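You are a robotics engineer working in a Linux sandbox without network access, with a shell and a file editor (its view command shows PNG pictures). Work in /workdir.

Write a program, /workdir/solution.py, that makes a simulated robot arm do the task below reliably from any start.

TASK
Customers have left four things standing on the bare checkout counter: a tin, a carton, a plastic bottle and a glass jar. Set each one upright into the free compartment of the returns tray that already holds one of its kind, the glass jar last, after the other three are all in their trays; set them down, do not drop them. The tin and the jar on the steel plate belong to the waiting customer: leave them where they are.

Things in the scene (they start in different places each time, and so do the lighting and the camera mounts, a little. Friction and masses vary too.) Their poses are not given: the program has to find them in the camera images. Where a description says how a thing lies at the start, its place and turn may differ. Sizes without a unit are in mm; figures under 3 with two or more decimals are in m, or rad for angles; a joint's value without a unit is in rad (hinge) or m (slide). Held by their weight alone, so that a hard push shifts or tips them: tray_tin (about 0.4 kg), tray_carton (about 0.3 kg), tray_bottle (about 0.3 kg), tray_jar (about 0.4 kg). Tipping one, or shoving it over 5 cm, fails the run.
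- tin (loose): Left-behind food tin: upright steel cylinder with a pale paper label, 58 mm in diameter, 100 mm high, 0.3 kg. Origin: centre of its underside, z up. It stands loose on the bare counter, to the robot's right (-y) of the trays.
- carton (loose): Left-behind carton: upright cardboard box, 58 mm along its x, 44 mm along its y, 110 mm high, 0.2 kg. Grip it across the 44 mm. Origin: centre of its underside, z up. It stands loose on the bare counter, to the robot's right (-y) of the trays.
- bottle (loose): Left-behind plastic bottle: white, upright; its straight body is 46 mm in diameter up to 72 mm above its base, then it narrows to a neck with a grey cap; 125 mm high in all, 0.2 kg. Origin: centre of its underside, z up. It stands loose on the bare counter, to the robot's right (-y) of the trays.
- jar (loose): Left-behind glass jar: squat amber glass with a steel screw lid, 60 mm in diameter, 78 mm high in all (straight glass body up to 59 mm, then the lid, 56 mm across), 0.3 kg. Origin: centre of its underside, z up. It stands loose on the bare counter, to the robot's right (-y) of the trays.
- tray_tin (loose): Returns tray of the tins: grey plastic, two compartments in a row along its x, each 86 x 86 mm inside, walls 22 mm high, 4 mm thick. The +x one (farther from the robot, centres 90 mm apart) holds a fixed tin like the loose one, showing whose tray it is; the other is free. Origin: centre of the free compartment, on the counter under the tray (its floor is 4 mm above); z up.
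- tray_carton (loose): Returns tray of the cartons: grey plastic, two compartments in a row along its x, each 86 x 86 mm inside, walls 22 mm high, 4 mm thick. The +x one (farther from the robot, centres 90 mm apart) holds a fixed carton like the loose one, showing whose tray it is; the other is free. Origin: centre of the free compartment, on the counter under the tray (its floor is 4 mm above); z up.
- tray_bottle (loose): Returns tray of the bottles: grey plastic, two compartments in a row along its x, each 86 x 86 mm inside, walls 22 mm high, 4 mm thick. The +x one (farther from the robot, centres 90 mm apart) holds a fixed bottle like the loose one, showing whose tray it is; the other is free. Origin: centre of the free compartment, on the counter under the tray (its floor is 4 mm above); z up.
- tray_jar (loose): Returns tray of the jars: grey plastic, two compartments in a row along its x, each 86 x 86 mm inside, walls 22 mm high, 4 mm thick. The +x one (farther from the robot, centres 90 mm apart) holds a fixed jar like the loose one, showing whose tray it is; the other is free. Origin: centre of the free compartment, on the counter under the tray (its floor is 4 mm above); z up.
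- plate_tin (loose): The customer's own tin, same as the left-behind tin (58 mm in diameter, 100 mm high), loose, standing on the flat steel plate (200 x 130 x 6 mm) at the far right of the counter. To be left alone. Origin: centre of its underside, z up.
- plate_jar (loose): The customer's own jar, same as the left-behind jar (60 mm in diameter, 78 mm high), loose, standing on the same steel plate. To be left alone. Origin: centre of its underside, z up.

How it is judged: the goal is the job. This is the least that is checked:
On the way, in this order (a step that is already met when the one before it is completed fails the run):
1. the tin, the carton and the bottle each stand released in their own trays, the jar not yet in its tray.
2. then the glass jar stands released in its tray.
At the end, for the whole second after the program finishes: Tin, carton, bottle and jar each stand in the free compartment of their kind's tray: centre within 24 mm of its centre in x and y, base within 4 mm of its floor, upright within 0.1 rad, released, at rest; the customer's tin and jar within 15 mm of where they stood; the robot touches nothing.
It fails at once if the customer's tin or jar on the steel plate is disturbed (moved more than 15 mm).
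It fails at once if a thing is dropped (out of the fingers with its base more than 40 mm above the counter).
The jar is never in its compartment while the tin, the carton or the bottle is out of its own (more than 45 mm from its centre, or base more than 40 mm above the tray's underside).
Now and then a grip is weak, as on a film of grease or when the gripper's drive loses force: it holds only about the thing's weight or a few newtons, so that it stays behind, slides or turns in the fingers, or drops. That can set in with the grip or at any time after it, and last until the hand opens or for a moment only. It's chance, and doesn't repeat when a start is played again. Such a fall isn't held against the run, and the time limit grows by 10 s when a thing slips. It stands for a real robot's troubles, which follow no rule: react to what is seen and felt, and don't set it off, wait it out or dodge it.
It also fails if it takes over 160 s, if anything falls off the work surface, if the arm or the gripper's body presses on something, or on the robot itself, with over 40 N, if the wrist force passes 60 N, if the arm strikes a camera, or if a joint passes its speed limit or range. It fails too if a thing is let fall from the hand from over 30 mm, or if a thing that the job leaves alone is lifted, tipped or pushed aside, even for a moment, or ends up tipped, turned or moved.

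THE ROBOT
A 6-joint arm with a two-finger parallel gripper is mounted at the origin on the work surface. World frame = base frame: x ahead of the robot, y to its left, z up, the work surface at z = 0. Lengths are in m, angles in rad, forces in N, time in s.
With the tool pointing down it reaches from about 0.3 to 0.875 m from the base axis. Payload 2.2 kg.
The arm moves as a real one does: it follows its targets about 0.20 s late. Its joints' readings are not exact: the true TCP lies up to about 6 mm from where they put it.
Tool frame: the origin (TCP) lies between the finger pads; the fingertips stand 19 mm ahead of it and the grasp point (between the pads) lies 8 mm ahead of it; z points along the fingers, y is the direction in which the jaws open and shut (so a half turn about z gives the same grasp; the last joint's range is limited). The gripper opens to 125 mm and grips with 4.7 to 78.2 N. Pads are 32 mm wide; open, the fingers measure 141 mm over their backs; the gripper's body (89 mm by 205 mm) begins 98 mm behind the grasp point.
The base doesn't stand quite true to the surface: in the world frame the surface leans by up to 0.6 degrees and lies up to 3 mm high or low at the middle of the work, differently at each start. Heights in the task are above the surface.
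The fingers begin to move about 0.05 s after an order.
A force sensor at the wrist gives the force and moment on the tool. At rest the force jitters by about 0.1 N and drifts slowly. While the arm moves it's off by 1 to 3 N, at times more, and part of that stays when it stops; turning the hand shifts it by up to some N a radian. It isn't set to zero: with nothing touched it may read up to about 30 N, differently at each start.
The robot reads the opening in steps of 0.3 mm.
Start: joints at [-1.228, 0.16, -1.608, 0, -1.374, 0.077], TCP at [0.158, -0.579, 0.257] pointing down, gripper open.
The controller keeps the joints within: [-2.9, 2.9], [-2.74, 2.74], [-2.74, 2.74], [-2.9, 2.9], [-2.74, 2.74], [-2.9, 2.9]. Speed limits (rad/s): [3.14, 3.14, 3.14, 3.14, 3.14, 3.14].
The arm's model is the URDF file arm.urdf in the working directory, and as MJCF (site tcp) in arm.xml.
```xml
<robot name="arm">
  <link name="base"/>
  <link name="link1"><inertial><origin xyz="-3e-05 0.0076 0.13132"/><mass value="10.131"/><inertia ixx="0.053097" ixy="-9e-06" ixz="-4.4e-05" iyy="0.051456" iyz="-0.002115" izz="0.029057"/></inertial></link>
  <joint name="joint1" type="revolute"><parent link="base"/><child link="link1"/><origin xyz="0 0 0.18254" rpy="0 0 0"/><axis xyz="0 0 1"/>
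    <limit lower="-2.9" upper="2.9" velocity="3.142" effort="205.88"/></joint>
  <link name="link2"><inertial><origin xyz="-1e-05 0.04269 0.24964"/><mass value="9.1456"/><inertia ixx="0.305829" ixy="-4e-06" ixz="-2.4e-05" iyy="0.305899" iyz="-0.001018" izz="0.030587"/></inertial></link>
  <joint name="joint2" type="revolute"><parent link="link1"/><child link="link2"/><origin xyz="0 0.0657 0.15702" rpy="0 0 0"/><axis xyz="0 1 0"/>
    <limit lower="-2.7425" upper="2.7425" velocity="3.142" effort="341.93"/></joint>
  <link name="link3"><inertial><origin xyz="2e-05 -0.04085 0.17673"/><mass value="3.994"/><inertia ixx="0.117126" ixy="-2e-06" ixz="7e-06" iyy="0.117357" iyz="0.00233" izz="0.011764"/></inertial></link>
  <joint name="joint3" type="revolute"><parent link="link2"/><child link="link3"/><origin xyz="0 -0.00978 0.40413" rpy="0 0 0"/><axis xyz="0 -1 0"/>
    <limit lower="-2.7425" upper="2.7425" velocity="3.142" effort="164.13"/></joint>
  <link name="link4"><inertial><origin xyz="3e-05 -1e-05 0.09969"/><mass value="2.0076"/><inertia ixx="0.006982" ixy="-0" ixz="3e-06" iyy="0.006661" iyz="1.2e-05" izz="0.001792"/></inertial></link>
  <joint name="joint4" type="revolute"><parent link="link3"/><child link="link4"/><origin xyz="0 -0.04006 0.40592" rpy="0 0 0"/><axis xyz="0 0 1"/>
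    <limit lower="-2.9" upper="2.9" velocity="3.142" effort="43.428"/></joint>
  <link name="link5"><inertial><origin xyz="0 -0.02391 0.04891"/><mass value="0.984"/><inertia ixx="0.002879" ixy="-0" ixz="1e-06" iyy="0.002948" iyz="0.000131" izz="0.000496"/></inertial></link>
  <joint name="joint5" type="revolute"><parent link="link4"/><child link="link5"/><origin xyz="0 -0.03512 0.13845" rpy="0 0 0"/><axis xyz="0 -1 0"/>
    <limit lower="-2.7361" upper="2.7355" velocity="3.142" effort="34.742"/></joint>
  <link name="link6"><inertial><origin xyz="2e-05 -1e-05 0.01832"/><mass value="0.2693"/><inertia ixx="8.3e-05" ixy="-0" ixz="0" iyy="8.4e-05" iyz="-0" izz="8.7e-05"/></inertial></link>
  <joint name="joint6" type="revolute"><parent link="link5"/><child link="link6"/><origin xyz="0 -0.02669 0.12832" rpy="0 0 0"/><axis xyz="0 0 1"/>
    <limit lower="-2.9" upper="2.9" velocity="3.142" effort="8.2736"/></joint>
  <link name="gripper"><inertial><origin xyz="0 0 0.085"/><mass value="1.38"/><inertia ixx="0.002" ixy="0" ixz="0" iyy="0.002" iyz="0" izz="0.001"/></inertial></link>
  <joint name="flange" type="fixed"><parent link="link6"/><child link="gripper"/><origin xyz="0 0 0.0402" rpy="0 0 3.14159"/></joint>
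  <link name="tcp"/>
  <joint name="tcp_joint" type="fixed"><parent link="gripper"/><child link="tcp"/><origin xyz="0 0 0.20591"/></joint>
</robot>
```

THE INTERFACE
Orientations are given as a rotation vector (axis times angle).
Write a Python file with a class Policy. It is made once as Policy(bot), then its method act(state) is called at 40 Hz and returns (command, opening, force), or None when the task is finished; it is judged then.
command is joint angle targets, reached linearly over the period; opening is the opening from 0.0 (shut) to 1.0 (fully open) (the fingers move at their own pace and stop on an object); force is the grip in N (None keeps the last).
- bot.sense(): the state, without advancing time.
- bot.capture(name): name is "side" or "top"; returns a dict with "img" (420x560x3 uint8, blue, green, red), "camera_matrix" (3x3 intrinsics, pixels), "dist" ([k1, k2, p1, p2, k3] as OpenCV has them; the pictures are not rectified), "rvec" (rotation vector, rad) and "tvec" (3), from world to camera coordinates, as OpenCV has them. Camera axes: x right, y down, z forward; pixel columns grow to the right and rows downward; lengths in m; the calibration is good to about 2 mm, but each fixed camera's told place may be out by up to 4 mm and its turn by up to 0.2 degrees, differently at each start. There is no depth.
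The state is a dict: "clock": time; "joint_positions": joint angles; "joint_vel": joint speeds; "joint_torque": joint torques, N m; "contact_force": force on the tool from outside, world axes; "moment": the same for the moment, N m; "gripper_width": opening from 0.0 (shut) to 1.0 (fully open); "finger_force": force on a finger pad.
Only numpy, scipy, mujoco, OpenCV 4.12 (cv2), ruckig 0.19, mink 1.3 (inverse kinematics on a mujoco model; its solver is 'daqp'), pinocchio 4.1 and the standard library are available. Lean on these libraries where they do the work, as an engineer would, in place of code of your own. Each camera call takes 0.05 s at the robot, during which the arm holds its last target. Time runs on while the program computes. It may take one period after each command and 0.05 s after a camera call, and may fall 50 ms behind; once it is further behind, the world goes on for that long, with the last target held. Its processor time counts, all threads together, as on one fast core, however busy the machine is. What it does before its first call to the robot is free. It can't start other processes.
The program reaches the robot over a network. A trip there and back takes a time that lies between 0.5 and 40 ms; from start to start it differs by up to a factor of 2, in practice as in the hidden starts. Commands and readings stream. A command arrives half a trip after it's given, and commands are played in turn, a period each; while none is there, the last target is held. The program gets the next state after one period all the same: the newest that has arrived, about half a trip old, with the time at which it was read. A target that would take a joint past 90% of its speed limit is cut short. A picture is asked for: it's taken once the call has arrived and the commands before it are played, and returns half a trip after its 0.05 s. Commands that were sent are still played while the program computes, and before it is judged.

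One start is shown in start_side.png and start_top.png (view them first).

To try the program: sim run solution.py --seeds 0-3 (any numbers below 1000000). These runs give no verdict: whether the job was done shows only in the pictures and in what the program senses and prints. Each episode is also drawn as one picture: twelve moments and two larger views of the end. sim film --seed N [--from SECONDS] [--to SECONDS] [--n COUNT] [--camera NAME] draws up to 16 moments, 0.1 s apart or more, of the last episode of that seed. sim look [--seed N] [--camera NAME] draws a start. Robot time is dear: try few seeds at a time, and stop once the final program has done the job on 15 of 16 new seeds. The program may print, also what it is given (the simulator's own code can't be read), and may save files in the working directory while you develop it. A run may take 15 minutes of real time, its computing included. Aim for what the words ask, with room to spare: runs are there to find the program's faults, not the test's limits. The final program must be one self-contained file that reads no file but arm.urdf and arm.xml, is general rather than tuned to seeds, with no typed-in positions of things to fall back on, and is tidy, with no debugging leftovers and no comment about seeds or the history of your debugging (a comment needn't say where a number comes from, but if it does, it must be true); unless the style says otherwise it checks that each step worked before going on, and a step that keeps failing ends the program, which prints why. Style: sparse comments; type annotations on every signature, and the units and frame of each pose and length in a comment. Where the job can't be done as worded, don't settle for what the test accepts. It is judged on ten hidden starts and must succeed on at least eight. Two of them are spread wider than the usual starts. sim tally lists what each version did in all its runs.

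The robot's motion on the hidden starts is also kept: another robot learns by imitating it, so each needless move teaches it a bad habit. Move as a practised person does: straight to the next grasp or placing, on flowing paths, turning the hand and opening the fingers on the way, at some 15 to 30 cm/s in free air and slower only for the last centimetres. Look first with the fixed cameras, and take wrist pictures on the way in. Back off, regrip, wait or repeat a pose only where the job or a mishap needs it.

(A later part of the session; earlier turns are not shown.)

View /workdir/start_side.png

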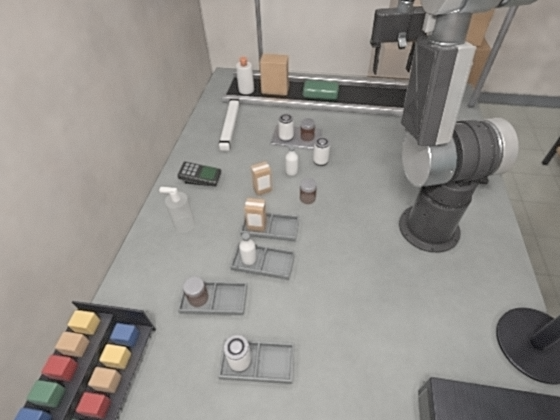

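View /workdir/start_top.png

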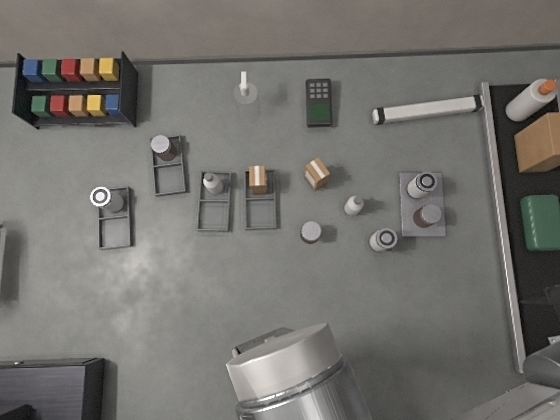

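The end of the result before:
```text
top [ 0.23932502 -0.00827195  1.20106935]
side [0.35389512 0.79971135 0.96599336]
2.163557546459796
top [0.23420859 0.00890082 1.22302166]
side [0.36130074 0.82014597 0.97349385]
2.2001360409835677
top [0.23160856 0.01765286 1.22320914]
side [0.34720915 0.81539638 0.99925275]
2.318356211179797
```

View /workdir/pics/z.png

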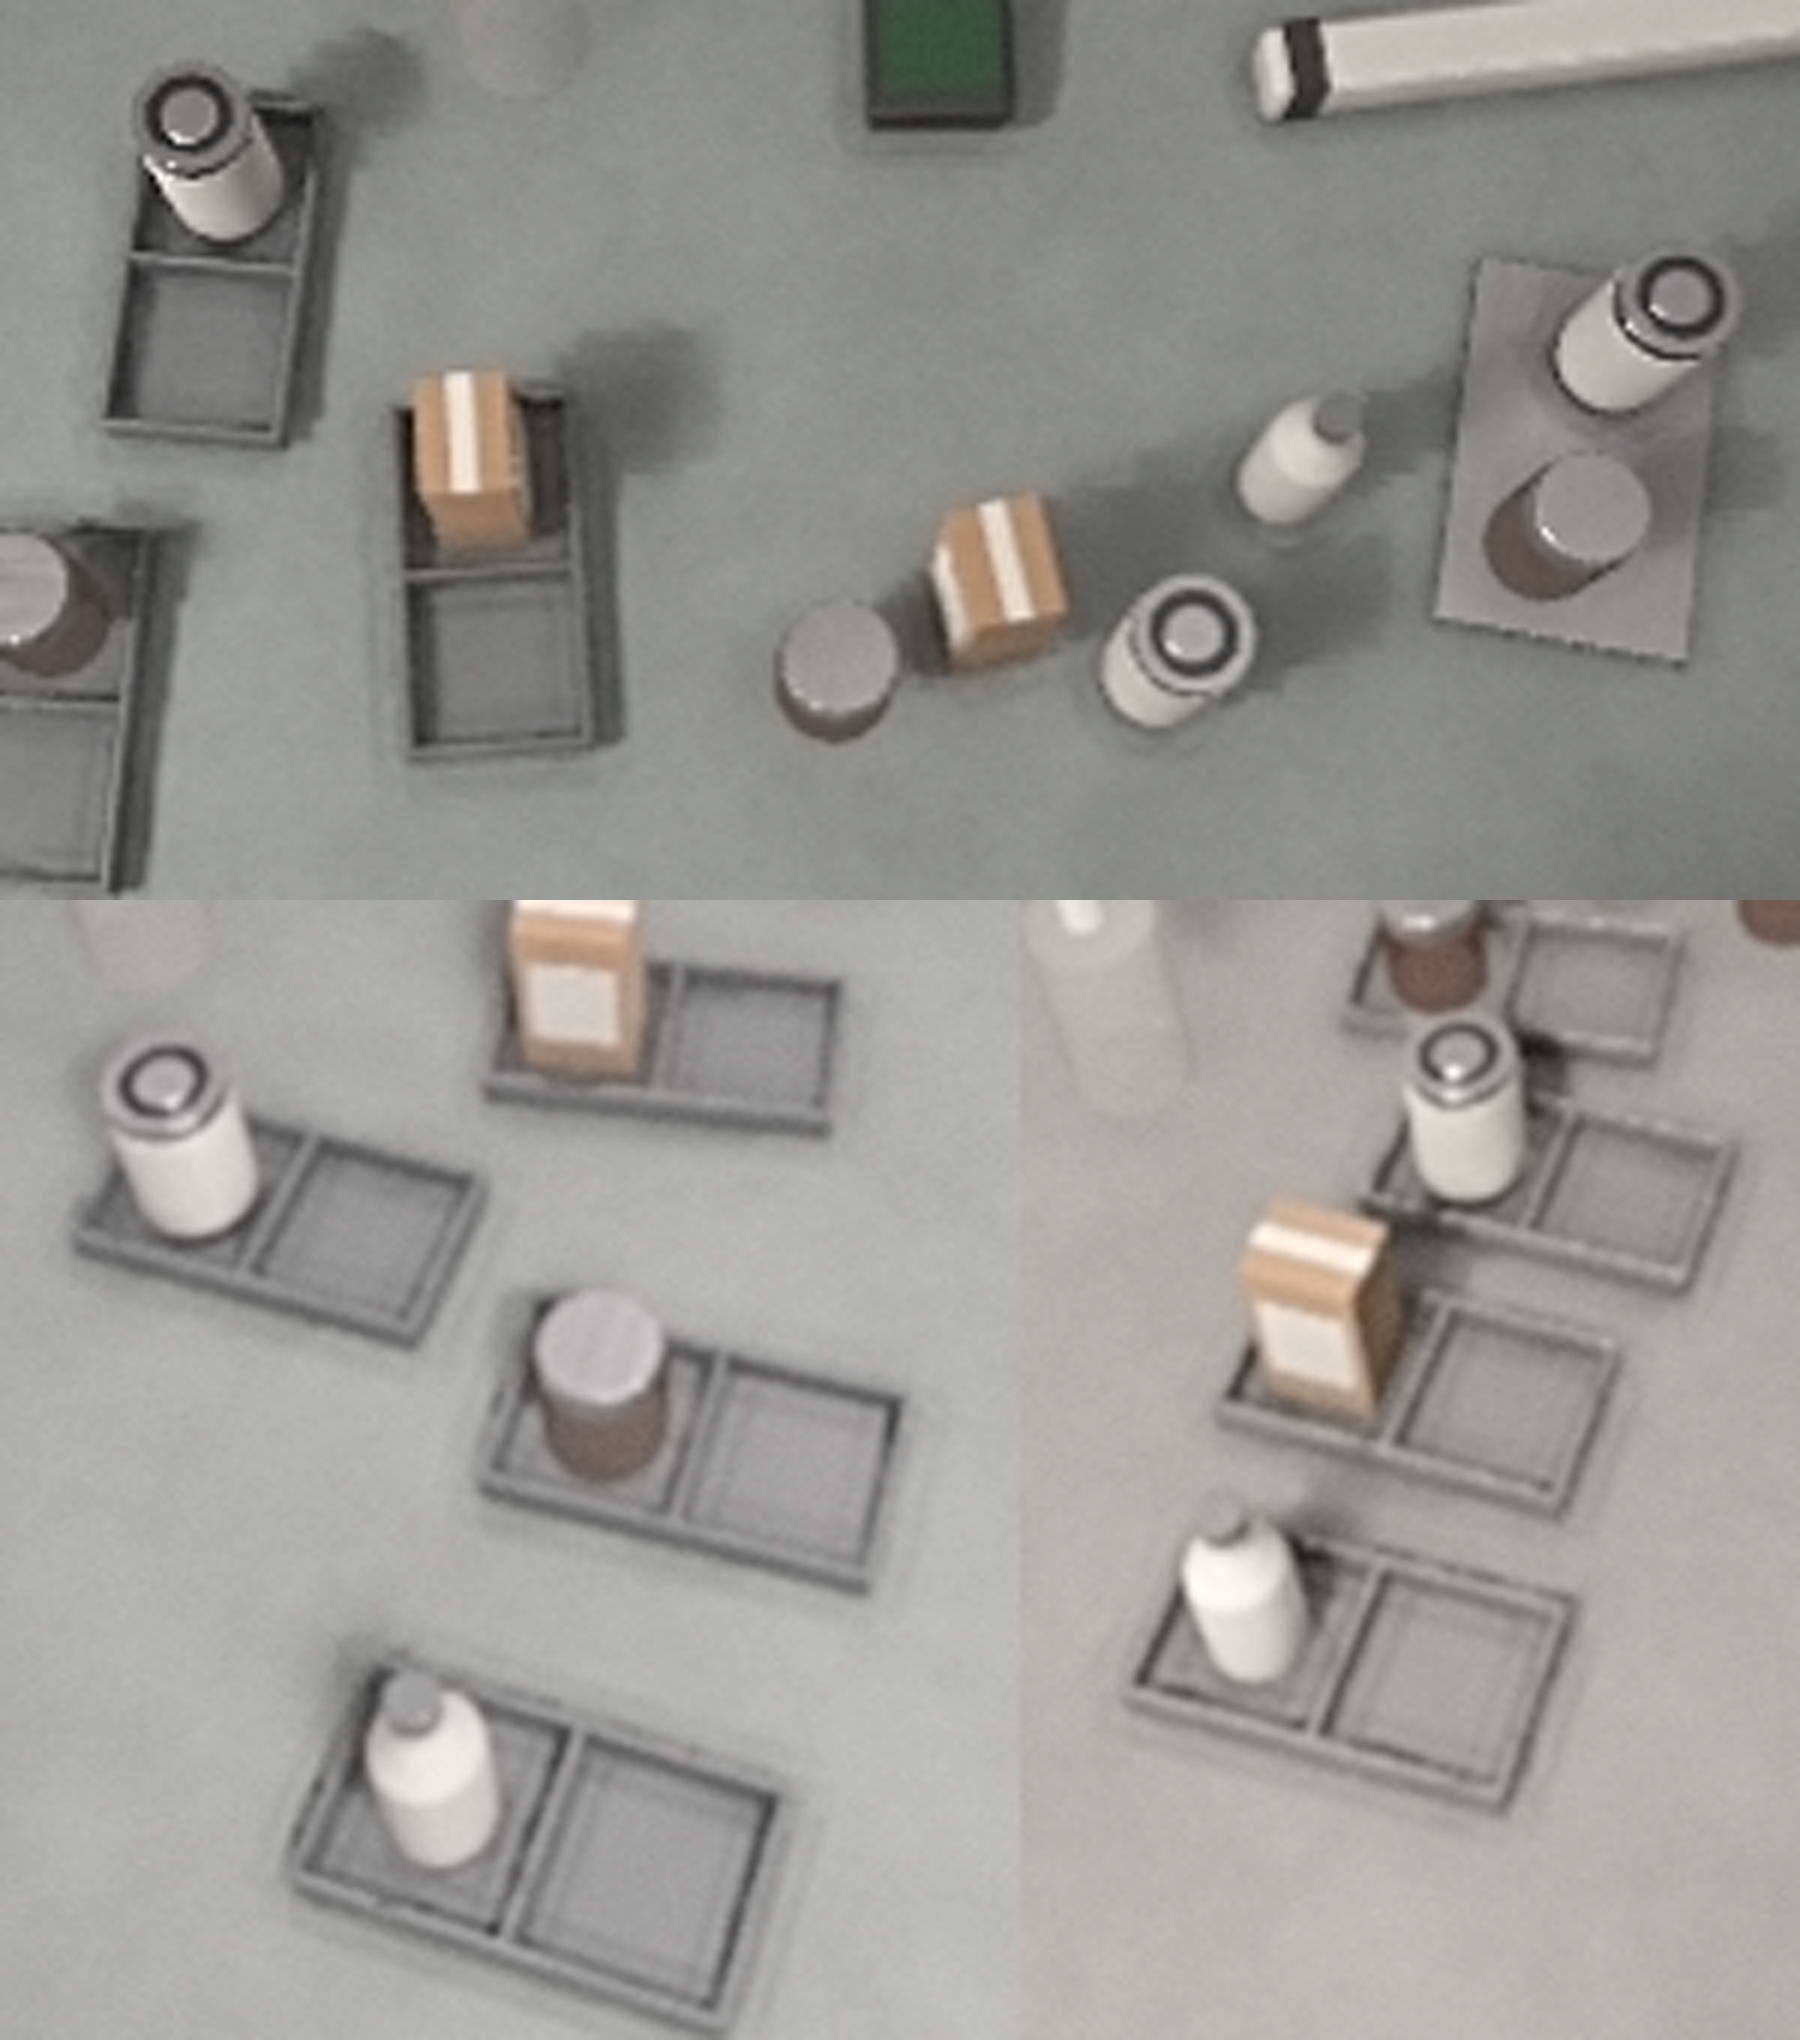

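```bash
cd /workdir; cat > dev/vis.py <<'E'
from __future__ import annotations

import itertools
from dataclasses import dataclass, field
from typing import Any, Callable, Generator, Iterable, Sequence

import cv2
import mink
import mujoco
import numpy as np
from scipy.interpolate import BSpline
from scipy.ndimage import maximum_filter
from scipy.spatial.transform import Rotation

cv2.setNumThreads(1)
Array = np.ndarray
UP = np.array([0.0, 0.0, 1.0])

# ---------------------------------------------------------------- edge models

# How an edge should look, as weights of (brighter on its left, redder on its left, any contrast).
ANY, PALE, DARK = (0.0, 0.0, 1.0), (1.0, 0.0, 0.0), (-1.0, 0.0, 0.0)
PALISH, WARM, WHITE = (0.5, 0.0, 0.5), (0.0, 1.0, 0.3), (0.6, -0.6, 0.0)


@dataclass
class Edges:
    """Edge samples in a body's frame, m. A sample shows if one of its two faces looks at the camera."""
    rows: Array  # per sample: point, tangent, face normal, face normal, look
    revolved: bool = False  # the frame is turned about its z until x points at the camera


def line(start: Sequence[float], end: Sequence[float], count: int, look: Sequence[float],
         face: Sequence[float], other: Sequence[float] | None = None) -> Array:
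    """Samples of a straight edge; start and end in m, body frame."""
    step = np.subtract(end, start)
    points = np.add(start, np.outer((np.arange(count) + 0.5) / count, step))
    rest = np.concatenate([step, face, face if other is None else other, look])
    return np.hstack([points, np.tile(rest, (count, 1))])


def circle(radius: float, z: float, count: int, look: Sequence[float], faces: str, arc: float = np.pi) -> Array:
    """Samples of a circle about the body's z (m), within arc (rad) of its x; its left is the inside.

    faces names those that meet there: t(op), b(ottom), s(ide).
    """
    angle = arc * (2 * (np.arange(count) + 0.5) / count - 1)
    out = np.c_[np.cos(angle), np.sin(angle), 0 * angle]
    normal = {"s": out, "t": 0 * out + UP, "b": 0 * out - UP}
    return np.hstack([radius * out + z * UP, np.cross(UP, out), normal[faces[0]], normal[faces[-1]],
                      np.tile(look, (count, 1))])


def flanks(low: tuple[float, float], high: tuple[float, float], count: int, look: Sequence[float]) -> Array:
    """Both outlines of a revolved side between two (radius, z) in m, body frame; left is the inside."""
    front = (1, 0, 0)
    return np.vstack([line((0, low[0], low[1]), (0, high[0], high[1]), count, look, front),
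                      line((0, -high[0], high[1]), (0, -low[0], low[1]), count, look, front)])


def polygon(corners: Sequence[Sequence[float]], count: int, look: Sequence[float], face: Sequence[float]) -> Array:
    """Samples round a flat patch; corners in m, body frame, counter-clockwise seen from outside."""
    return np.vstack([line(a, b, count, look, face) for a, b in zip(corners, np.roll(corners, -1, axis=0))])


def rectangle(x0: float, x1: float, half_y: float, z: float) -> list[tuple[float, float, float]]:
    """Corners in m, body frame, counter-clockwise seen from above."""
    return [(x0, -half_y, z), (x1, -half_y, z), (x1, half_y, z), (x0, half_y, z)]


def tin_edges(a=.012,b=.020,c=.008,d=.090) -> Edges:
    return Edges(np.vstack([
        circle(a, 0.100, 10, PALE, "t"), circle(b, 0.100, 14, DARK, "t"),
        circle(0.029, 0.100, 14, ANY, "ts"), circle(0.029, 0.0, 8, ANY, "b"),
        circle(0.029, c, 12, PALISH, "s"), circle(0.029, d, 12, (-0.5, 0.0, 0.5), "s"),
        flanks((0.029, c), (0.029, d), 5, PALISH)]), True)


def jar_edges(a=.062) -> Edges:
    return Edges(np.vstack([
        circle(0.028, 0.078, 16, ANY, "ts"), circle(0.029, a, 14, (0.3, -1.0, 0.0), "s"),
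        circle(0.030, 0.002, 18, (-0.3, 1.0, 0.0), "sb"),
        flanks((0.030, 0.0), (0.030, 0.059), 4, (-0.3, 1.0, 0.0))]), True)


def bottle_edges(a=.011,b=.108,c=.013,d=.098) -> Edges:
    return Edges(np.vstack([
        circle(0.023, 0.001, 16, PALISH, "sb"), flanks((0.023, 0.0), (0.023, 0.072), 6, PALISH),
        flanks((0.023, 0.076), (c, d), 3, PALISH),
        circle(a, b, 10, DARK, "s"), circle(a, 0.125, 8, ANY, "t")]), True)


def carton_edges(t=.007,a=.021,b=.025,c=.075) -> Edges:
    top, bottom = rectangle(-0.029, 0.029, 0.022, 0.110), rectangle(-0.029, 0.029, 0.022, 0.0)
    # Each face's outline is sampled; where two faces show, the signed parts of their edge cancel.
    rows = [polygon(top, 4, WARM, UP), polygon(bottom[::-1], 4, WARM, -UP)]
    for i, face in enumerate([(0, -1, 0), (1, 0, 0), (0, 1, 0), (-1, 0, 0)]):
        j = (i + 1) % 4
        rows.append(polygon([bottom[i], bottom[j], top[j], top[i]], 3, WARM, face))
    rows += [line((-0.027, -t, 0.110), (0.027, -t, 0.110), 6, WHITE, UP),
             line((0.027, t, 0.110), (-0.027, t, 0.110), 6, WHITE, UP)]
    for s in (-1, 1):
        label = [(s * a, s * 0.022, b), (-s * a, s * 0.022, b), (-s * a, s * 0.022, c), (s * a, s * 0.022, c)]
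        rows.append(polygon(label, 2, WHITE, (0, s, 0)))
    return Edges(np.vstack(rows))


def tray_edges() -> Edges:
    """Origin on the floor of the filled compartment's centre; the free one lies at -x."""
    rows = []
    for centre, count in ((-0.090, 6), (0.0, 3)):
        rim = rectangle(centre - 0.0425, centre + 0.0425, 0.0425, 0.018)
        floor = rectangle(centre - 0.043, centre + 0.043, 0.043, 0.0)
        for i, inward in enumerate([(0, 1, 0), (-1, 0, 0), (0, -1, 0), (1, 0, 0)]):
            j = (i + 1) % 4
            rows.append(line(rim[i], rim[j], count, (-0.7, 0.0, 0.3), inward))
            if centre:
                rows.append(line(floor[i], floor[j], count, (0.7, 0.0, 0.3), inward))
    rim, foot = rectangle(-0.137, 0.047, 0.0475, 0.018), rectangle(-0.137, 0.047, 0.047, -0.004)
    for i, outward in enumerate([(0, -1, 0), (1, 0, 0), (0, 1, 0), (-1, 0, 0)]):
        j, count = (i + 1) % 4, (10, 3, 10, 6)[i]
        rows += [line(rim[i], rim[j], count, ANY, UP), line(foot[i], foot[j], count, (-0.5, 0.0, 0.5), outward)]
    return Edges(np.vstack(rows))


class View:
    """One rectified picture as gradient maps, with its camera (world frame, m)."""

    def __init__(self, shot: dict[str, Any]) -> None:
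        intrinsics, turn = shot["camera_matrix"], cv2.Rodrigues(shot["rvec"])[0]
        self.centre = -turn.T @ shot["tvec"]
        self.matrix = intrinsics @ turn
        self.img = cv2.undistort(shot["img"], intrinsics, shot["dist"])
        blue, green, red = cv2.split(cv2.log(self.img.astype(np.float32) + 12.0))
        self.maps = cv2.merge(self.gradient((blue + green + red) / 3, 0.6, 0.035)
                              + self.gradient(red - (blue + green) / 2, 0.9, 0.025))

    @staticmethod
    def gradient(plane: Array, blur: float, knee: float) -> list[Array]:
        """Gradient whose length saturates above knee (per pixel), so that faint edges count too."""
        plane = cv2.GaussianBlur(plane, (0, 0), blur)
        gx, gy = (cv2.Scharr(plane, -1, dx, 1 - dx, scale=1 / 32) for dx in (1, 0))
        size = cv2.magnitude(gx, gy) + knee
        return [gx / size, gy / size]

    def project(self, model, origins, turns):
        rows = model.rows.T.astype(np.float32)
        sight = self.centre - origins
        if model.revolved:
            axis = turns[:, :, 2]
            across = np.cross(axis, sight)
            across /= np.linalg.norm(across, axis=1, keepdims=True) + 1e-9
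            turns = np.stack([np.cross(across, axis), across, axis], axis=2)
        local = np.einsum("ni,nij->nj", sight, turns).astype(np.float32)
        shown = np.maximum(local @ rows[6:9], local @ rows[9:12])
        shown = np.clip(shown * 8.0, 0.0, 1.0)
        mapping = (self.matrix @ turns).astype(np.float32).transpose(1, 0, 2).reshape(-1, 3)
        shape = (3, len(origins), -1)
        point = (mapping @ rows[:3]).reshape(shape) - (self.matrix @ sight.T).astype(np.float32)[:, :, None]
        tangent = (mapping @ rows[3:6]).reshape(shape)
        u, v = point[0] / point[2], point[1] / point[2]
        du, dv = tangent[0] - u * tangent[2], tangent[1] - v * tangent[2]
        return u,v,du,dv,shown,rows

    def match(self, model: Edges, origins: Array, turns: Array) -> Array:
        """Score of each pose (origins in m and rotation matrices, world frame); about 0 for no match."""
        u,v,du,dv,shown,rows=self.project(model,origins,turns)
        lx, ly, cx, cy = cv2.split(cv2.remap(self.maps, u, v, cv2.INTER_LINEAR))
        light, colour = lx * dv - ly * du, cx * dv - cy * du
        fit = rows[12] * light + rows[13] * colour + rows[14] * (np.abs(light) - np.abs(lx * du + ly * dv))
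        return (fit * shown / (np.sqrt(du * du + dv * dv) + 1e-9)).sum(axis=1) / shown.sum(axis=1)

def yawed(yaw):
    return Rotation.from_rotvec(np.outer(yaw, UP)).as_matrix()
def score(views, model, poses):
    turns=yawed(poses[:,3])
    return np.concatenate([sum(v.match(model,poses[i:i+1000,:3],turns[i:i+1000]) for v in views) for i in range(0,len(poses),1000)])/len(views)
def grid(*axes): return np.stack(np.meshgrid(*axes,indexing='ij'),-1).reshape(-1,len(axes))
def refine(views,model,pose,steps=(.003,.0015,.0007,.0007),zfree=0):
    for s in steps:
        o=np.array([-1,0,1.])*s
        c=pose+grid(o,o,o if zfree else [0],[0] if model.revolved else np.r_[o*30,o[[0,2]]*60] if len(model.rows)!=len(MODELS['tray'].rows) else o*10)
        sc=score(views,model,c); pose=c[sc.argmax()]
    return pose,sc.max()
MODELS=dict(tin=tin_edges(),jar=jar_edges(),bottle=bottle_edges(),carton=carton_edges(),tray=tray_edges())
def draw(v,img,model,pose,col,S):
    u,w,du,dv,sh,_=v.project(model,pose[None,:3],yawed(pose[3:4]))
    for a,b,c in zip(u[0],w[0],sh[0]):
        if c>.5: cv2.circle(img,(int((a+.5)*S),int((b+.5)*S)),1,col,-1)
E
cat > dev/t1.py <<'E'
import sys,pickle,time; sys.path.insert(0,'dev')
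from vis import *
np.set_printoptions(precision=3,suppress=True,linewidth=200)
res={}
for s in range(16):
    d=pickle.load(open(f'data/s{s}.pkl','rb')); t=time.process_time()
    V=[View(d['top']),View(d['side'])]
    xs,ys=np.arange(.28,.82,.005),np.arange(-.58,.65,.005)
    print('seed',s)
    for k,n in (('tin',3),('jar',3),('bottle',2),('carton',2)):
        m=MODELS[k]
        yaws=[0] if m.revolved else np.arange(4)*np.pi/4
        g=grid(xs,ys,[.002],yaws); sc=score(V,m,g).reshape(len(xs),len(ys),-1)
        mx=sc.max(2); pk=np.argwhere(mx==maximum_filter(mx,13)); pk=pk[np.argsort(-mx[pk[:,0],pk[:,1]])][:n+3]
        out=[refine(V,m,np.array([xs[i],ys[j],.002,yaws[sc[i,j].argmax()]])) for i,j in pk]
        out.sort(key=lambda o:-o[1]); res[s,k]=out[:n]
        print('  ',k,' '.join('%s%.2f(%.2f,%.2f)'%('| ' if i==n else '',o[1],*o[0][:2]) for i,o in enumerate(out[:n+2])))
    print(time.process_time()-t)
pickle.dump(res,open('dev/res.pkl','wb'))
E
OMP_NUM_THREADS=1 python dev/t1.py
```

```text
seed 0
   tin 0.49(0.47,-0.22) 0.46(0.63,-0.46) 0.42(0.74,0.25) | 0.20(0.54,0.51) 0.17(0.51,-0.19)
   jar 0.54(0.53,-0.42) 0.47(0.51,0.34) 0.41(0.46,-0.05) | 0.23(0.57,0.13) 0.20(0.50,-0.13)
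   bottle 0.49(0.56,-0.29) 0.41(0.53,0.52) | 0.26(0.62,-0.46) 0.25(0.57,0.13)
   carton 0.45(0.50,-0.13) 0.44(0.57,0.12) | 0.21(0.82,0.56) 0.19(0.81,0.65)
1.4296420549999997
seed 1
   tin 0.53(0.48,-0.27) 0.49(0.71,0.01) 0.45(0.59,-0.49) | 0.20(0.53,-0.07) 0.19(0.53,0.28)
   jar 0.60(0.65,-0.16) 0.52(0.64,0.39) 0.43(0.49,-0.49) | 0.24(0.82,0.58) 0.24(0.53,-0.07)
   bottle 0.48(0.60,0.14) 0.46(0.50,-0.37) | 0.31(0.48,-0.28) 0.31(0.59,-0.51)
   carton 0.49(0.53,-0.08) 0.42(0.53,0.26) | 0.20(0.81,0.59) 0.13(0.49,-0.50)
1.883744476
seed 2
   tin 0.59(0.62,0.13) 0.45(0.63,-0.47) 0.45(0.49,-0.18) | 0.23(0.60,-0.36) 0.16(0.57,0.12)
   jar 0.56(0.67,0.01) 0.55(0.53,-0.49) 0.48(0.48,-0.09) | 0.27(0.59,-0.35) 0.20(0.65,0.29)
   bottle 0.50(0.58,-0.10) 0.40(0.65,0.42) | 0.26(0.64,-0.47) 0.25(0.60,-0.37)
   carton 0.51(0.65,0.27) 0.39(0.60,-0.36) | 0.16(0.53,-0.49) 0.16(0.81,0.62)
1.4556436900000005
seed 3
   tin 0.59(0.65,0.07) 0.54(0.35,-0.26) 0.50(0.60,-0.47) | 0.18(0.48,-0.37) 0.17(0.42,0.27)
   jar 0.54(0.50,-0.44) 0.50(0.59,-0.07) 0.49(0.54,-0.33) | 0.26(0.66,-0.18) 0.19(0.50,0.28)
   bottle 0.47(0.45,-0.30) 0.32(0.52,0.46) | 0.29(0.67,0.07) 0.28(0.36,-0.26)
   carton 0.50(0.50,0.26) 0.49(0.66,-0.19) | 0.19(0.81,0.59) 0.14(0.65,0.08)
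1.4620738499999995
seed 4
   tin 0.55(0.57,-0.07) 0.48(0.60,-0.47) 0.43(0.58,-0.22) | 0.15(0.54,0.54) 0.14(0.81,-0.57)
   jar 0.58(0.57,0.19) 0.53(0.49,-0.18) 0.50(0.51,-0.51) | 0.28(0.82,0.57) 0.24(0.46,-0.34)
   bottle 0.59(0.55,0.54) 0.39(0.54,-0.35) | 0.33(0.60,-0.48) 0.28(0.56,-0.07)
   carton 0.49(0.61,0.32) 0.43(0.45,-0.34) | 0.23(0.81,0.64) 0.19(0.81,0.58)
1.668741281
seed 5
   tin 0.56(0.61,0.47) 0.49(0.52,-0.51) 0.44(0.45,-0.38) | 0.21(0.62,-0.36) 0.15(0.59,0.17)
   jar 0.52(0.65,0.30) 0.51(0.41,-0.50) 0.51(0.64,-0.20) | 0.28(0.62,-0.35) 0.22(0.59,0.17)
   bottle 0.59(0.50,-0.21) 0.58(0.60,-0.01) | 0.30(0.52,-0.51) 0.27(0.62,-0.37)
   carton 0.48(0.59,0.16) 0.45(0.62,-0.35) | 0.21(0.81,0.59) 0.21(0.81,0.65)
1.557130592
seed 6
   tin 0.60(0.59,0.29) 0.56(0.46,-0.20) 0.52(0.64,-0.49) | 0.18(0.50,-0.40) 0.17(0.54,0.17)
   jar 0.61(0.54,-0.18) 0.60(0.63,0.04) 0.57(0.55,-0.48) | 0.31(0.62,-0.29) 0.27(0.54,0.17)
   bottle 0.51(0.50,0.52) 0.48(0.49,-0.37) | 0.30(0.63,-0.50) 0.29(0.58,0.29)
   carton 0.46(0.54,0.16) 0.45(0.61,-0.29) | 0.24(0.82,0.64) 0.23(0.81,0.59)
1.6062229849999987
seed 7
   tin 0.51(0.57,-0.43) 0.50(0.74,0.27) 0.45(0.64,-0.20) | 0.16(0.59,0.36) 0.14(0.35,-0.33)
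   jar 0.54(0.48,-0.40) 0.53(0.61,0.42) 0.46(0.55,-0.25) | 0.27(0.52,0.17) 0.22(0.35,-0.32)
   bottle 0.42(0.55,-0.04) 0.30(0.58,-0.43) | 0.29(0.41,-0.14) 0.23(0.36,-0.29)
   carton 0.47(0.52,0.16) 0.45(0.35,-0.33) | 0.19(0.81,0.64) 0.15(0.81,0.54)
1.5881678049999994
seed 8
   tin 0.53(0.51,0.21) 0.42(0.55,-0.23) 0.29(0.54,-0.50) | 0.16(0.48,-0.50) 0.14(0.80,0.56)
   jar 0.56(0.56,-0.38) 0.54(0.55,-0.08) 0.47(0.42,-0.48) | 0.25(0.47,-0.20) 0.24(0.82,0.56)
   bottle 0.40(0.48,0.39) 0.27(0.38,-0.33) | 0.24(0.57,-0.08) 0.24(0.50,0.20)
   carton 0.53(0.47,-0.19) 0.48(0.65,0.08) | 0.21(0.81,0.64) 0.12(0.51,0.21)
1.5546622800000005
seed 9
   tin 0.49(0.52,0.01) 0.47(0.59,-0.45) 0.35(0.47,-0.33) | 0.18(0.62,0.16) 0.17(0.56,-0.13)
   jar 0.51(0.50,-0.46) 0.48(0.53,0.36) 0.46(0.41,-0.14) | 0.20(0.55,-0.12) 0.20(0.43,-0.25)
   bottle 0.48(0.43,-0.25) 0.38(0.58,0.50) | 0.30(0.58,-0.44) 0.29(0.51,0.01)
   carton 0.40(0.62,0.16) 0.38(0.56,-0.14) | 0.20(0.82,0.59) 0.17(0.82,0.64)
1.2806708369999988
seed 10
   tin 0.53(0.49,0.20) 0.50(0.36,-0.24) 0.44(0.68,-0.50) | 0.15(0.61,0.07) 0.14(0.72,0.31)
   jar 0.50(0.42,-0.37) 0.48(0.57,-0.53) 0.42(0.51,0.52) | 0.22(0.36,-0.25) 0.21(0.54,-0.27)
   bottle 0.56(0.62,0.07) 0.49(0.60,-0.09) | 0.32(0.67,-0.49) 0.24(0.48,0.19)
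   carton 0.44(0.72,0.31) 0.39(0.54,-0.29) | 0.20(0.82,0.58) 0.19(0.82,0.64)
1.2316066479999996
seed 11
   tin 0.43(0.71,0.30) 0.42(0.53,-0.49) 0.34(0.41,-0.14) | 0.13(0.82,0.62) 0.13(0.53,-0.19)
   jar 0.51(0.43,-0.45) 0.48(0.54,-0.28) 0.45(0.54,0.55) | 0.31(0.61,-0.11) 0.26(0.69,0.03)
   bottle 0.47(0.62,0.17) 0.31(0.52,-0.51) | 0.27(0.38,-0.25) 0.25(0.42,-0.14)
   carton 0.48(0.60,-0.11) 0.45(0.68,0.03) | 0.23(0.80,0.64) 0.20(0.81,0.59)
1.2643256339999986
seed 12
   tin 0.62(0.72,0.29) 0.42(0.63,-0.16) 0.27(0.58,-0.45) | 0.20(0.54,0.54) 0.18(0.55,-0.40)
   jar 0.64(0.64,0.17) 0.60(0.50,-0.11) 0.43(0.49,-0.41) | 0.36(0.52,0.03) 0.29(0.53,-0.21)
   bottle 0.53(0.53,0.53) 0.25(0.53,-0.39) | 0.24(0.67,-0.02) 0.23(0.61,0.32)
   carton 0.52(0.52,0.02) 0.43(0.53,-0.21) | 0.21(0.81,0.64) 0.21(0.81,0.59)
1.2699618259999994
seed 13
   tin 0.51(0.59,0.08) 0.50(0.63,-0.48) 0.50(0.56,-0.26) | 0.16(0.63,0.42) 0.15(0.55,0.54)
   jar 0.52(0.52,-0.45) 0.50(0.55,0.55) 0.49(0.64,-0.32) | 0.29(0.41,-0.31) 0.20(0.55,0.26)
   bottle 0.47(0.43,-0.13) 0.42(0.64,0.42) | 0.24(0.60,0.07) 0.23(0.56,-0.26)
   carton 0.48(0.41,-0.31) 0.44(0.55,0.26) | 0.20(0.82,0.56) 0.12(0.59,0.08)
1.2159616180000015
seed 14
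   tin 0.45(0.63,0.11) 0.41(0.48,-0.32) 0.37(0.54,-0.49) | 0.16(0.74,-0.20) 0.15(0.50,0.02)
   jar 0.53(0.34,-0.26) 0.51(0.44,-0.46) 0.50(0.68,0.41) | 0.29(0.50,-0.21) 0.25(0.48,0.30)
   bottle 0.26(0.40,0.29) 0.26(0.59,0.41) | 0.23(0.51,-0.34) 0.23(0.54,0.13)
   carton 0.46(0.49,0.28) 0.45(0.50,-0.21) | 0.18(0.81,0.64) 0.13(0.34,-0.16)
1.2686843440000004
seed 15
   tin 0.44(0.64,0.19) 0.44(0.52,-0.07) 0.27(0.58,-0.44) | 0.17(0.52,0.34) 0.16(0.42,-0.03)
   jar 0.56(0.60,0.49) 0.51(0.44,-0.27) 0.46(0.49,-0.42) | 0.28(0.44,-0.12) 0.25(0.53,-0.08)
   bottle 0.38(0.51,0.32) 0.25(0.56,0.02) | 0.25(0.54,-0.08) 0.21(0.56,0.22)
   carton 0.52(0.56,0.04) 0.47(0.44,-0.13) | 0.20(0.81,0.59) 0.19(0.81,0.64)
1.2484088150000012
```

```bash
cd /workdir; cat > dev/t2.py <<'E'
import sys,pickle,time; sys.path.insert(0,'dev')
from vis import *
from scipy.optimize import minimize
np.set_printoptions(precision=4,suppress=True,linewidth=200)
res=pickle.load(open('dev/res.pkl','rb'))
D=[pickle.load(open(f'data/s{s}.pkl','rb')) for s in range(16)]
V=[[View(d['top']),View(d['side'])] for d in D]
# mean appearance in the plane through the axis facing the side/top camera
rows=[]
for k in ('tin','jar','bottle','carton'):
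  ims=[]
  for c in (0,1):
    acc=[];acc2=[]
    for s in range(16):
      for p,sc in res[s,k]:
        if sc<.38: continue
        v=V[s][c]; p,_=refine([v],MODELS[k],p)
        if c==1 and p[1]>.1:
            sight=v.centre-p[:3]; a=np.cross(UP,sight); a/=np.linalg.norm(a)
            X,Z=np.meshgrid(np.arange(-.05,.05,.00025),np.arange(.16,-.06,-.00025))
            P=p[:3]+X[...,None]*a+Z[...,None]*UP
            if k=='carton':
                R=yawed(p[3:])[0]; R=R if R[1,1]>0 else R*[-1,-1,1]; P=p[:3]-X[...,None]*R[:,0]+Z[...,None]*UP+.022*R[:,1]
        elif c==0:
            X,Z=np.meshgrid(np.arange(-.05,.05,.00025),np.arange(.05,-.05,-.00025))
            R=yawed(p[3:])[0]
            P=p[:3]+X[...,None]*R[:,1]+Z[...,None]*R[:,0]+UP*dict(tin=.1,jar=.078,bottle=.125,carton=.11)[k]
        else: continue
        q=(P-v.centre)@v.matrix.T
        acc.append(cv2.remap(v.img,(q[...,0]/q[...,2]).astype('f'),(q[...,1]/q[...,2]).astype('f'),cv2.INTER_CUBIC))
    m=np.clip(np.mean(acc,0)*1.3,0,255).astype('uint8'); m[::40,::8]=(0,0,255); m[::8,::40]=(0,0,255); ims.append(m)
  rows.append(np.vstack(ims))
cv2.imwrite('pics/z.png',np.hstack(rows))
E
OMP_NUM_THREADS=1 python dev/t2.py
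```

View /workdir/pics/z.png

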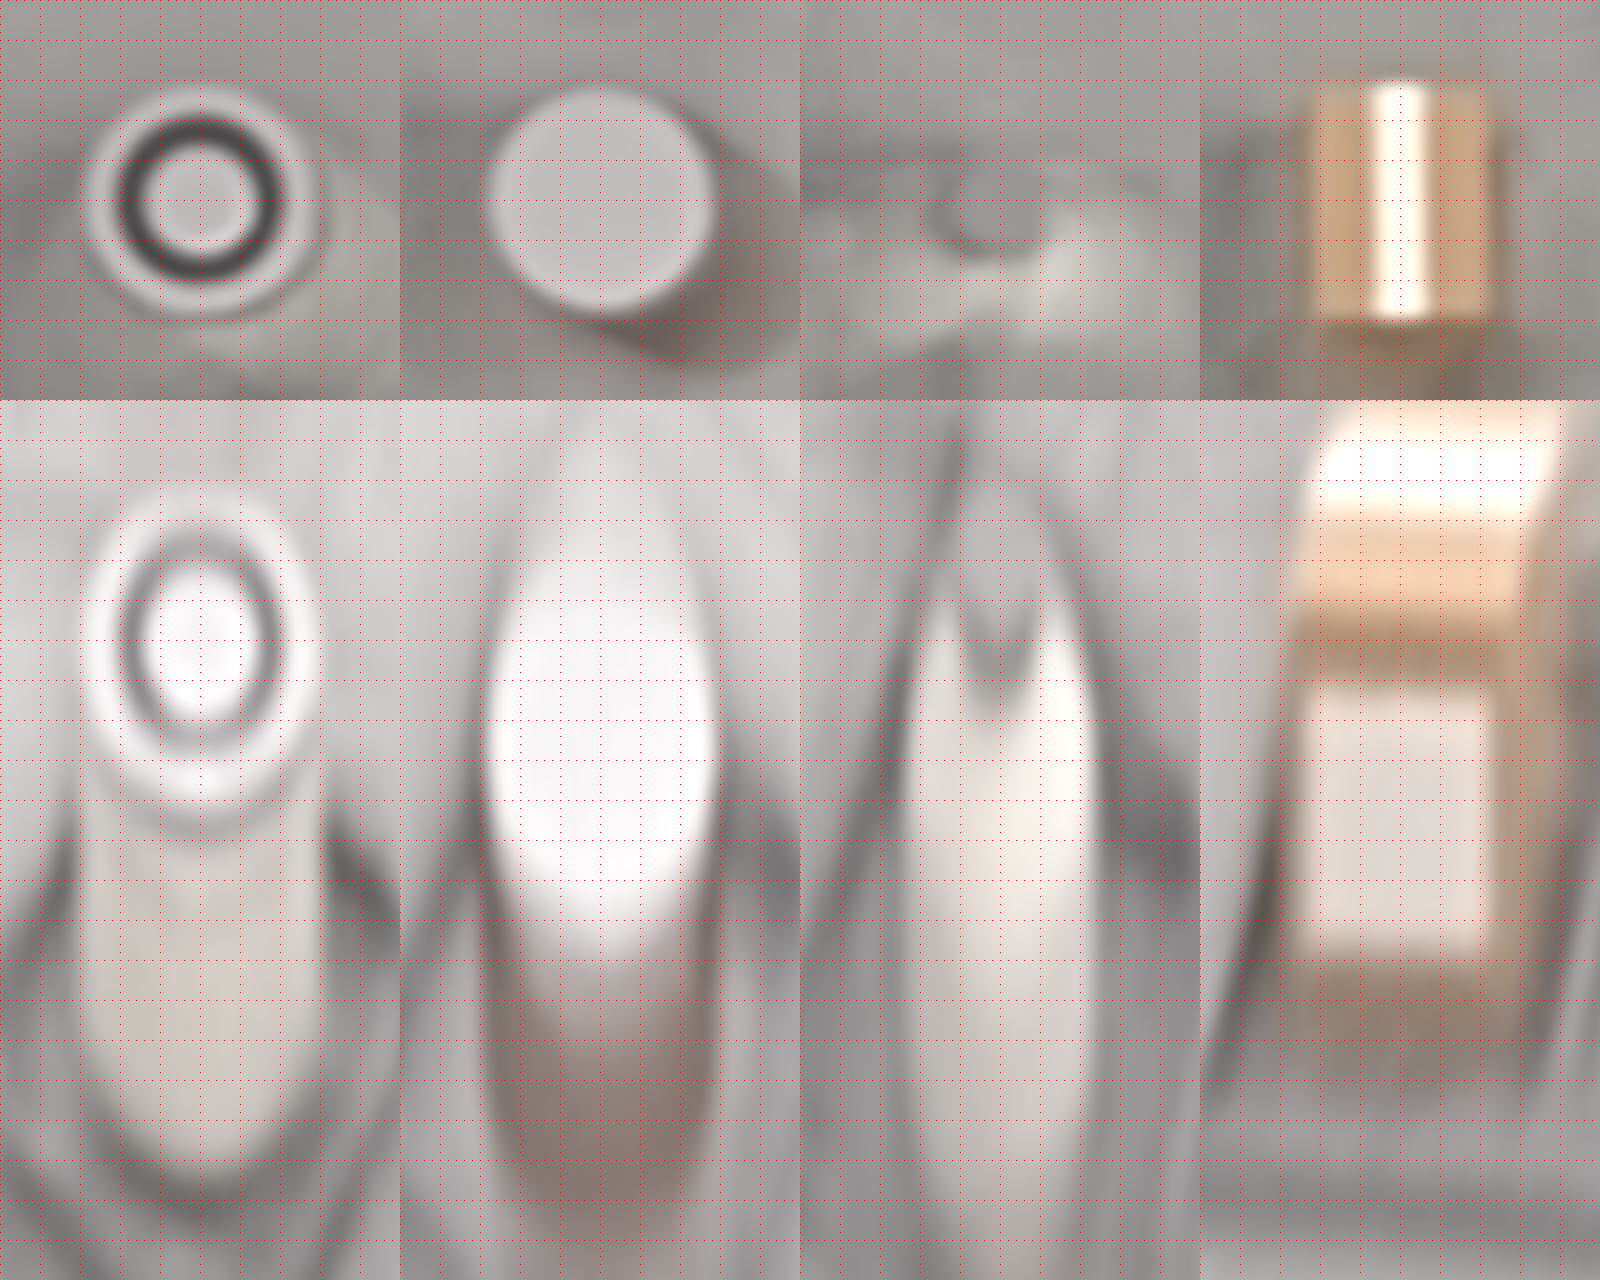

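```bash
cd /workdir; cat > dev/t3.py <<'E'
import sys,pickle,time; sys.path.insert(0,'dev')
from vis import *
import vis
np.set_printoptions(precision=4,suppress=True,linewidth=200)
res=pickle.load(open('dev/res.pkl','rb'))
D=[pickle.load(open(f'data/s{s}.pkl','rb')) for s in range(16)]
V=[[View(d['top']),View(d['side'])] for d in D]
for k,f,x in (('tin',tin_edges,[.014,.0215,.008,.09]),('jar',jar_edges,[.06]),('bottle',bottle_edges,[.0125,.11,.013,.098]),('carton',carton_edges,[.0065,.023,.022,.088])):
    x=np.array(x)
    for it in range(3):
        m=f(*x); P=[(v,refine([v],m,p)[0]) for s in range(16) for p,sc in res[s,k] if sc>.38 for v in V[s]]
        J=lambda x:(lambda m:np.mean([score([v],m,p[None])[0] for v,p in P]))(f(*x))
        for i in range(len(x)):
            c=[x+np.eye(len(x))[i]*d for d in np.arange(-4,5)*.0005*(2 if x[i]>.05 else 1)]
            x=max(c,key=J)
    print(k,x,J(x)); MODELS[k]=f(*x)
for s in range(16):
    o=[]
    for k in ('tin','jar','carton'):
        for p,sc in res[s,k]:
            a,b=[refine([v],MODELS[k],p)[0] for v in V[s]]; o.append(np.r_[p[1],(b-a)[:2]]*1000)
    o=np.array(o); o=o[o[:,0].argsort()]
    print(s,o[:,1].round(0),o[:,2].round(0))
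E
OMP_NUM_THREADS=1 python dev/t3.py
```

```text
tin [0.0125 0.0215 0.0135 0.09  ] 0.57341504
jar [0.072] 0.56533146
bottle [0.0105 0.105  0.019  0.097 ] 0.5594752
carton [0.007 0.021 0.025 0.087] 0.50263107
0 [-7. -5. -6. -5. -5. -7. -8. -6.] [ 5.  5.  4.  2.  5. -5. -4. -2.]
1 [ 0. -0.  2.  1. -0.  0. -0.  4.] [-5. -7. -3. -0. -4. -7. -7. -5.]
2 [ 3.  0. -1.  2.  2.  1.  1.  1.] [-5.  7.  9.  6.  7.  4.  2.  2.]
3 [-1.  0. -3. -2.  1.  0. -1. -2.] [-4.  2.  6.  5.  0.  1. -1.  2.]
4 [2. 5. 4. 4. 2. 3. 3. 2.] [ 3. -1.  3.  6.  5.  2.  3.  2.]
5 [4. 0. 3. 4. 2. 0. 2. 1.] [ 4.  2.  6.  7.  7. -1.  1. -3.]
6 [0. 0. 0. 2. 0. 1. 1. 3.] [-2.  2.  0.  2.  2. -1. -2. -2.]
7 [3. 5. 4. 3. 2. 4. 3. 2.] [-2.  1.  5.  5.  4. -2. -3. -1.]
8 [-4. -2. -2. -2. -4. -2. -2. -3.] [-7. -4.  1. -1. -2. -4. -4. -5.]
9 [ 1. -3. -2. -3. -6. -4. -5. -4.] [-4.  6.  7.  7.  7.  7.  7.  8.]
10 [ 1. -1.  3. -2. -1. -2. -3. -4.] [5. 7. 6. 8. 7. 2. 5. 5.]
11 [6. 7. 7. 7. 7. 7. 8. 8.] [-2.  2.  4.  4.  3. -2. -1.  4.]
12 [ 4.  3.  4.  4.  3.  1.  1. -1.] [-6. -8. -3. -1.  1. -4.  1. -1.]
13 [-6. -5. -5. -4. -5. -6. -5. -6.] [ 0.  4.  6.  2.  2. -3. -2. -2.]
14 [2. 2. 4. 4. 3. 4. 5. 5.] [-7. -8. -2. -1. -3. -7. -3. -5.]
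15 [-5. -4. -2. -3. -3. -3. -3. -2.] [ 5.  4.  5.  5.  5.  1. -2. -2.]
```

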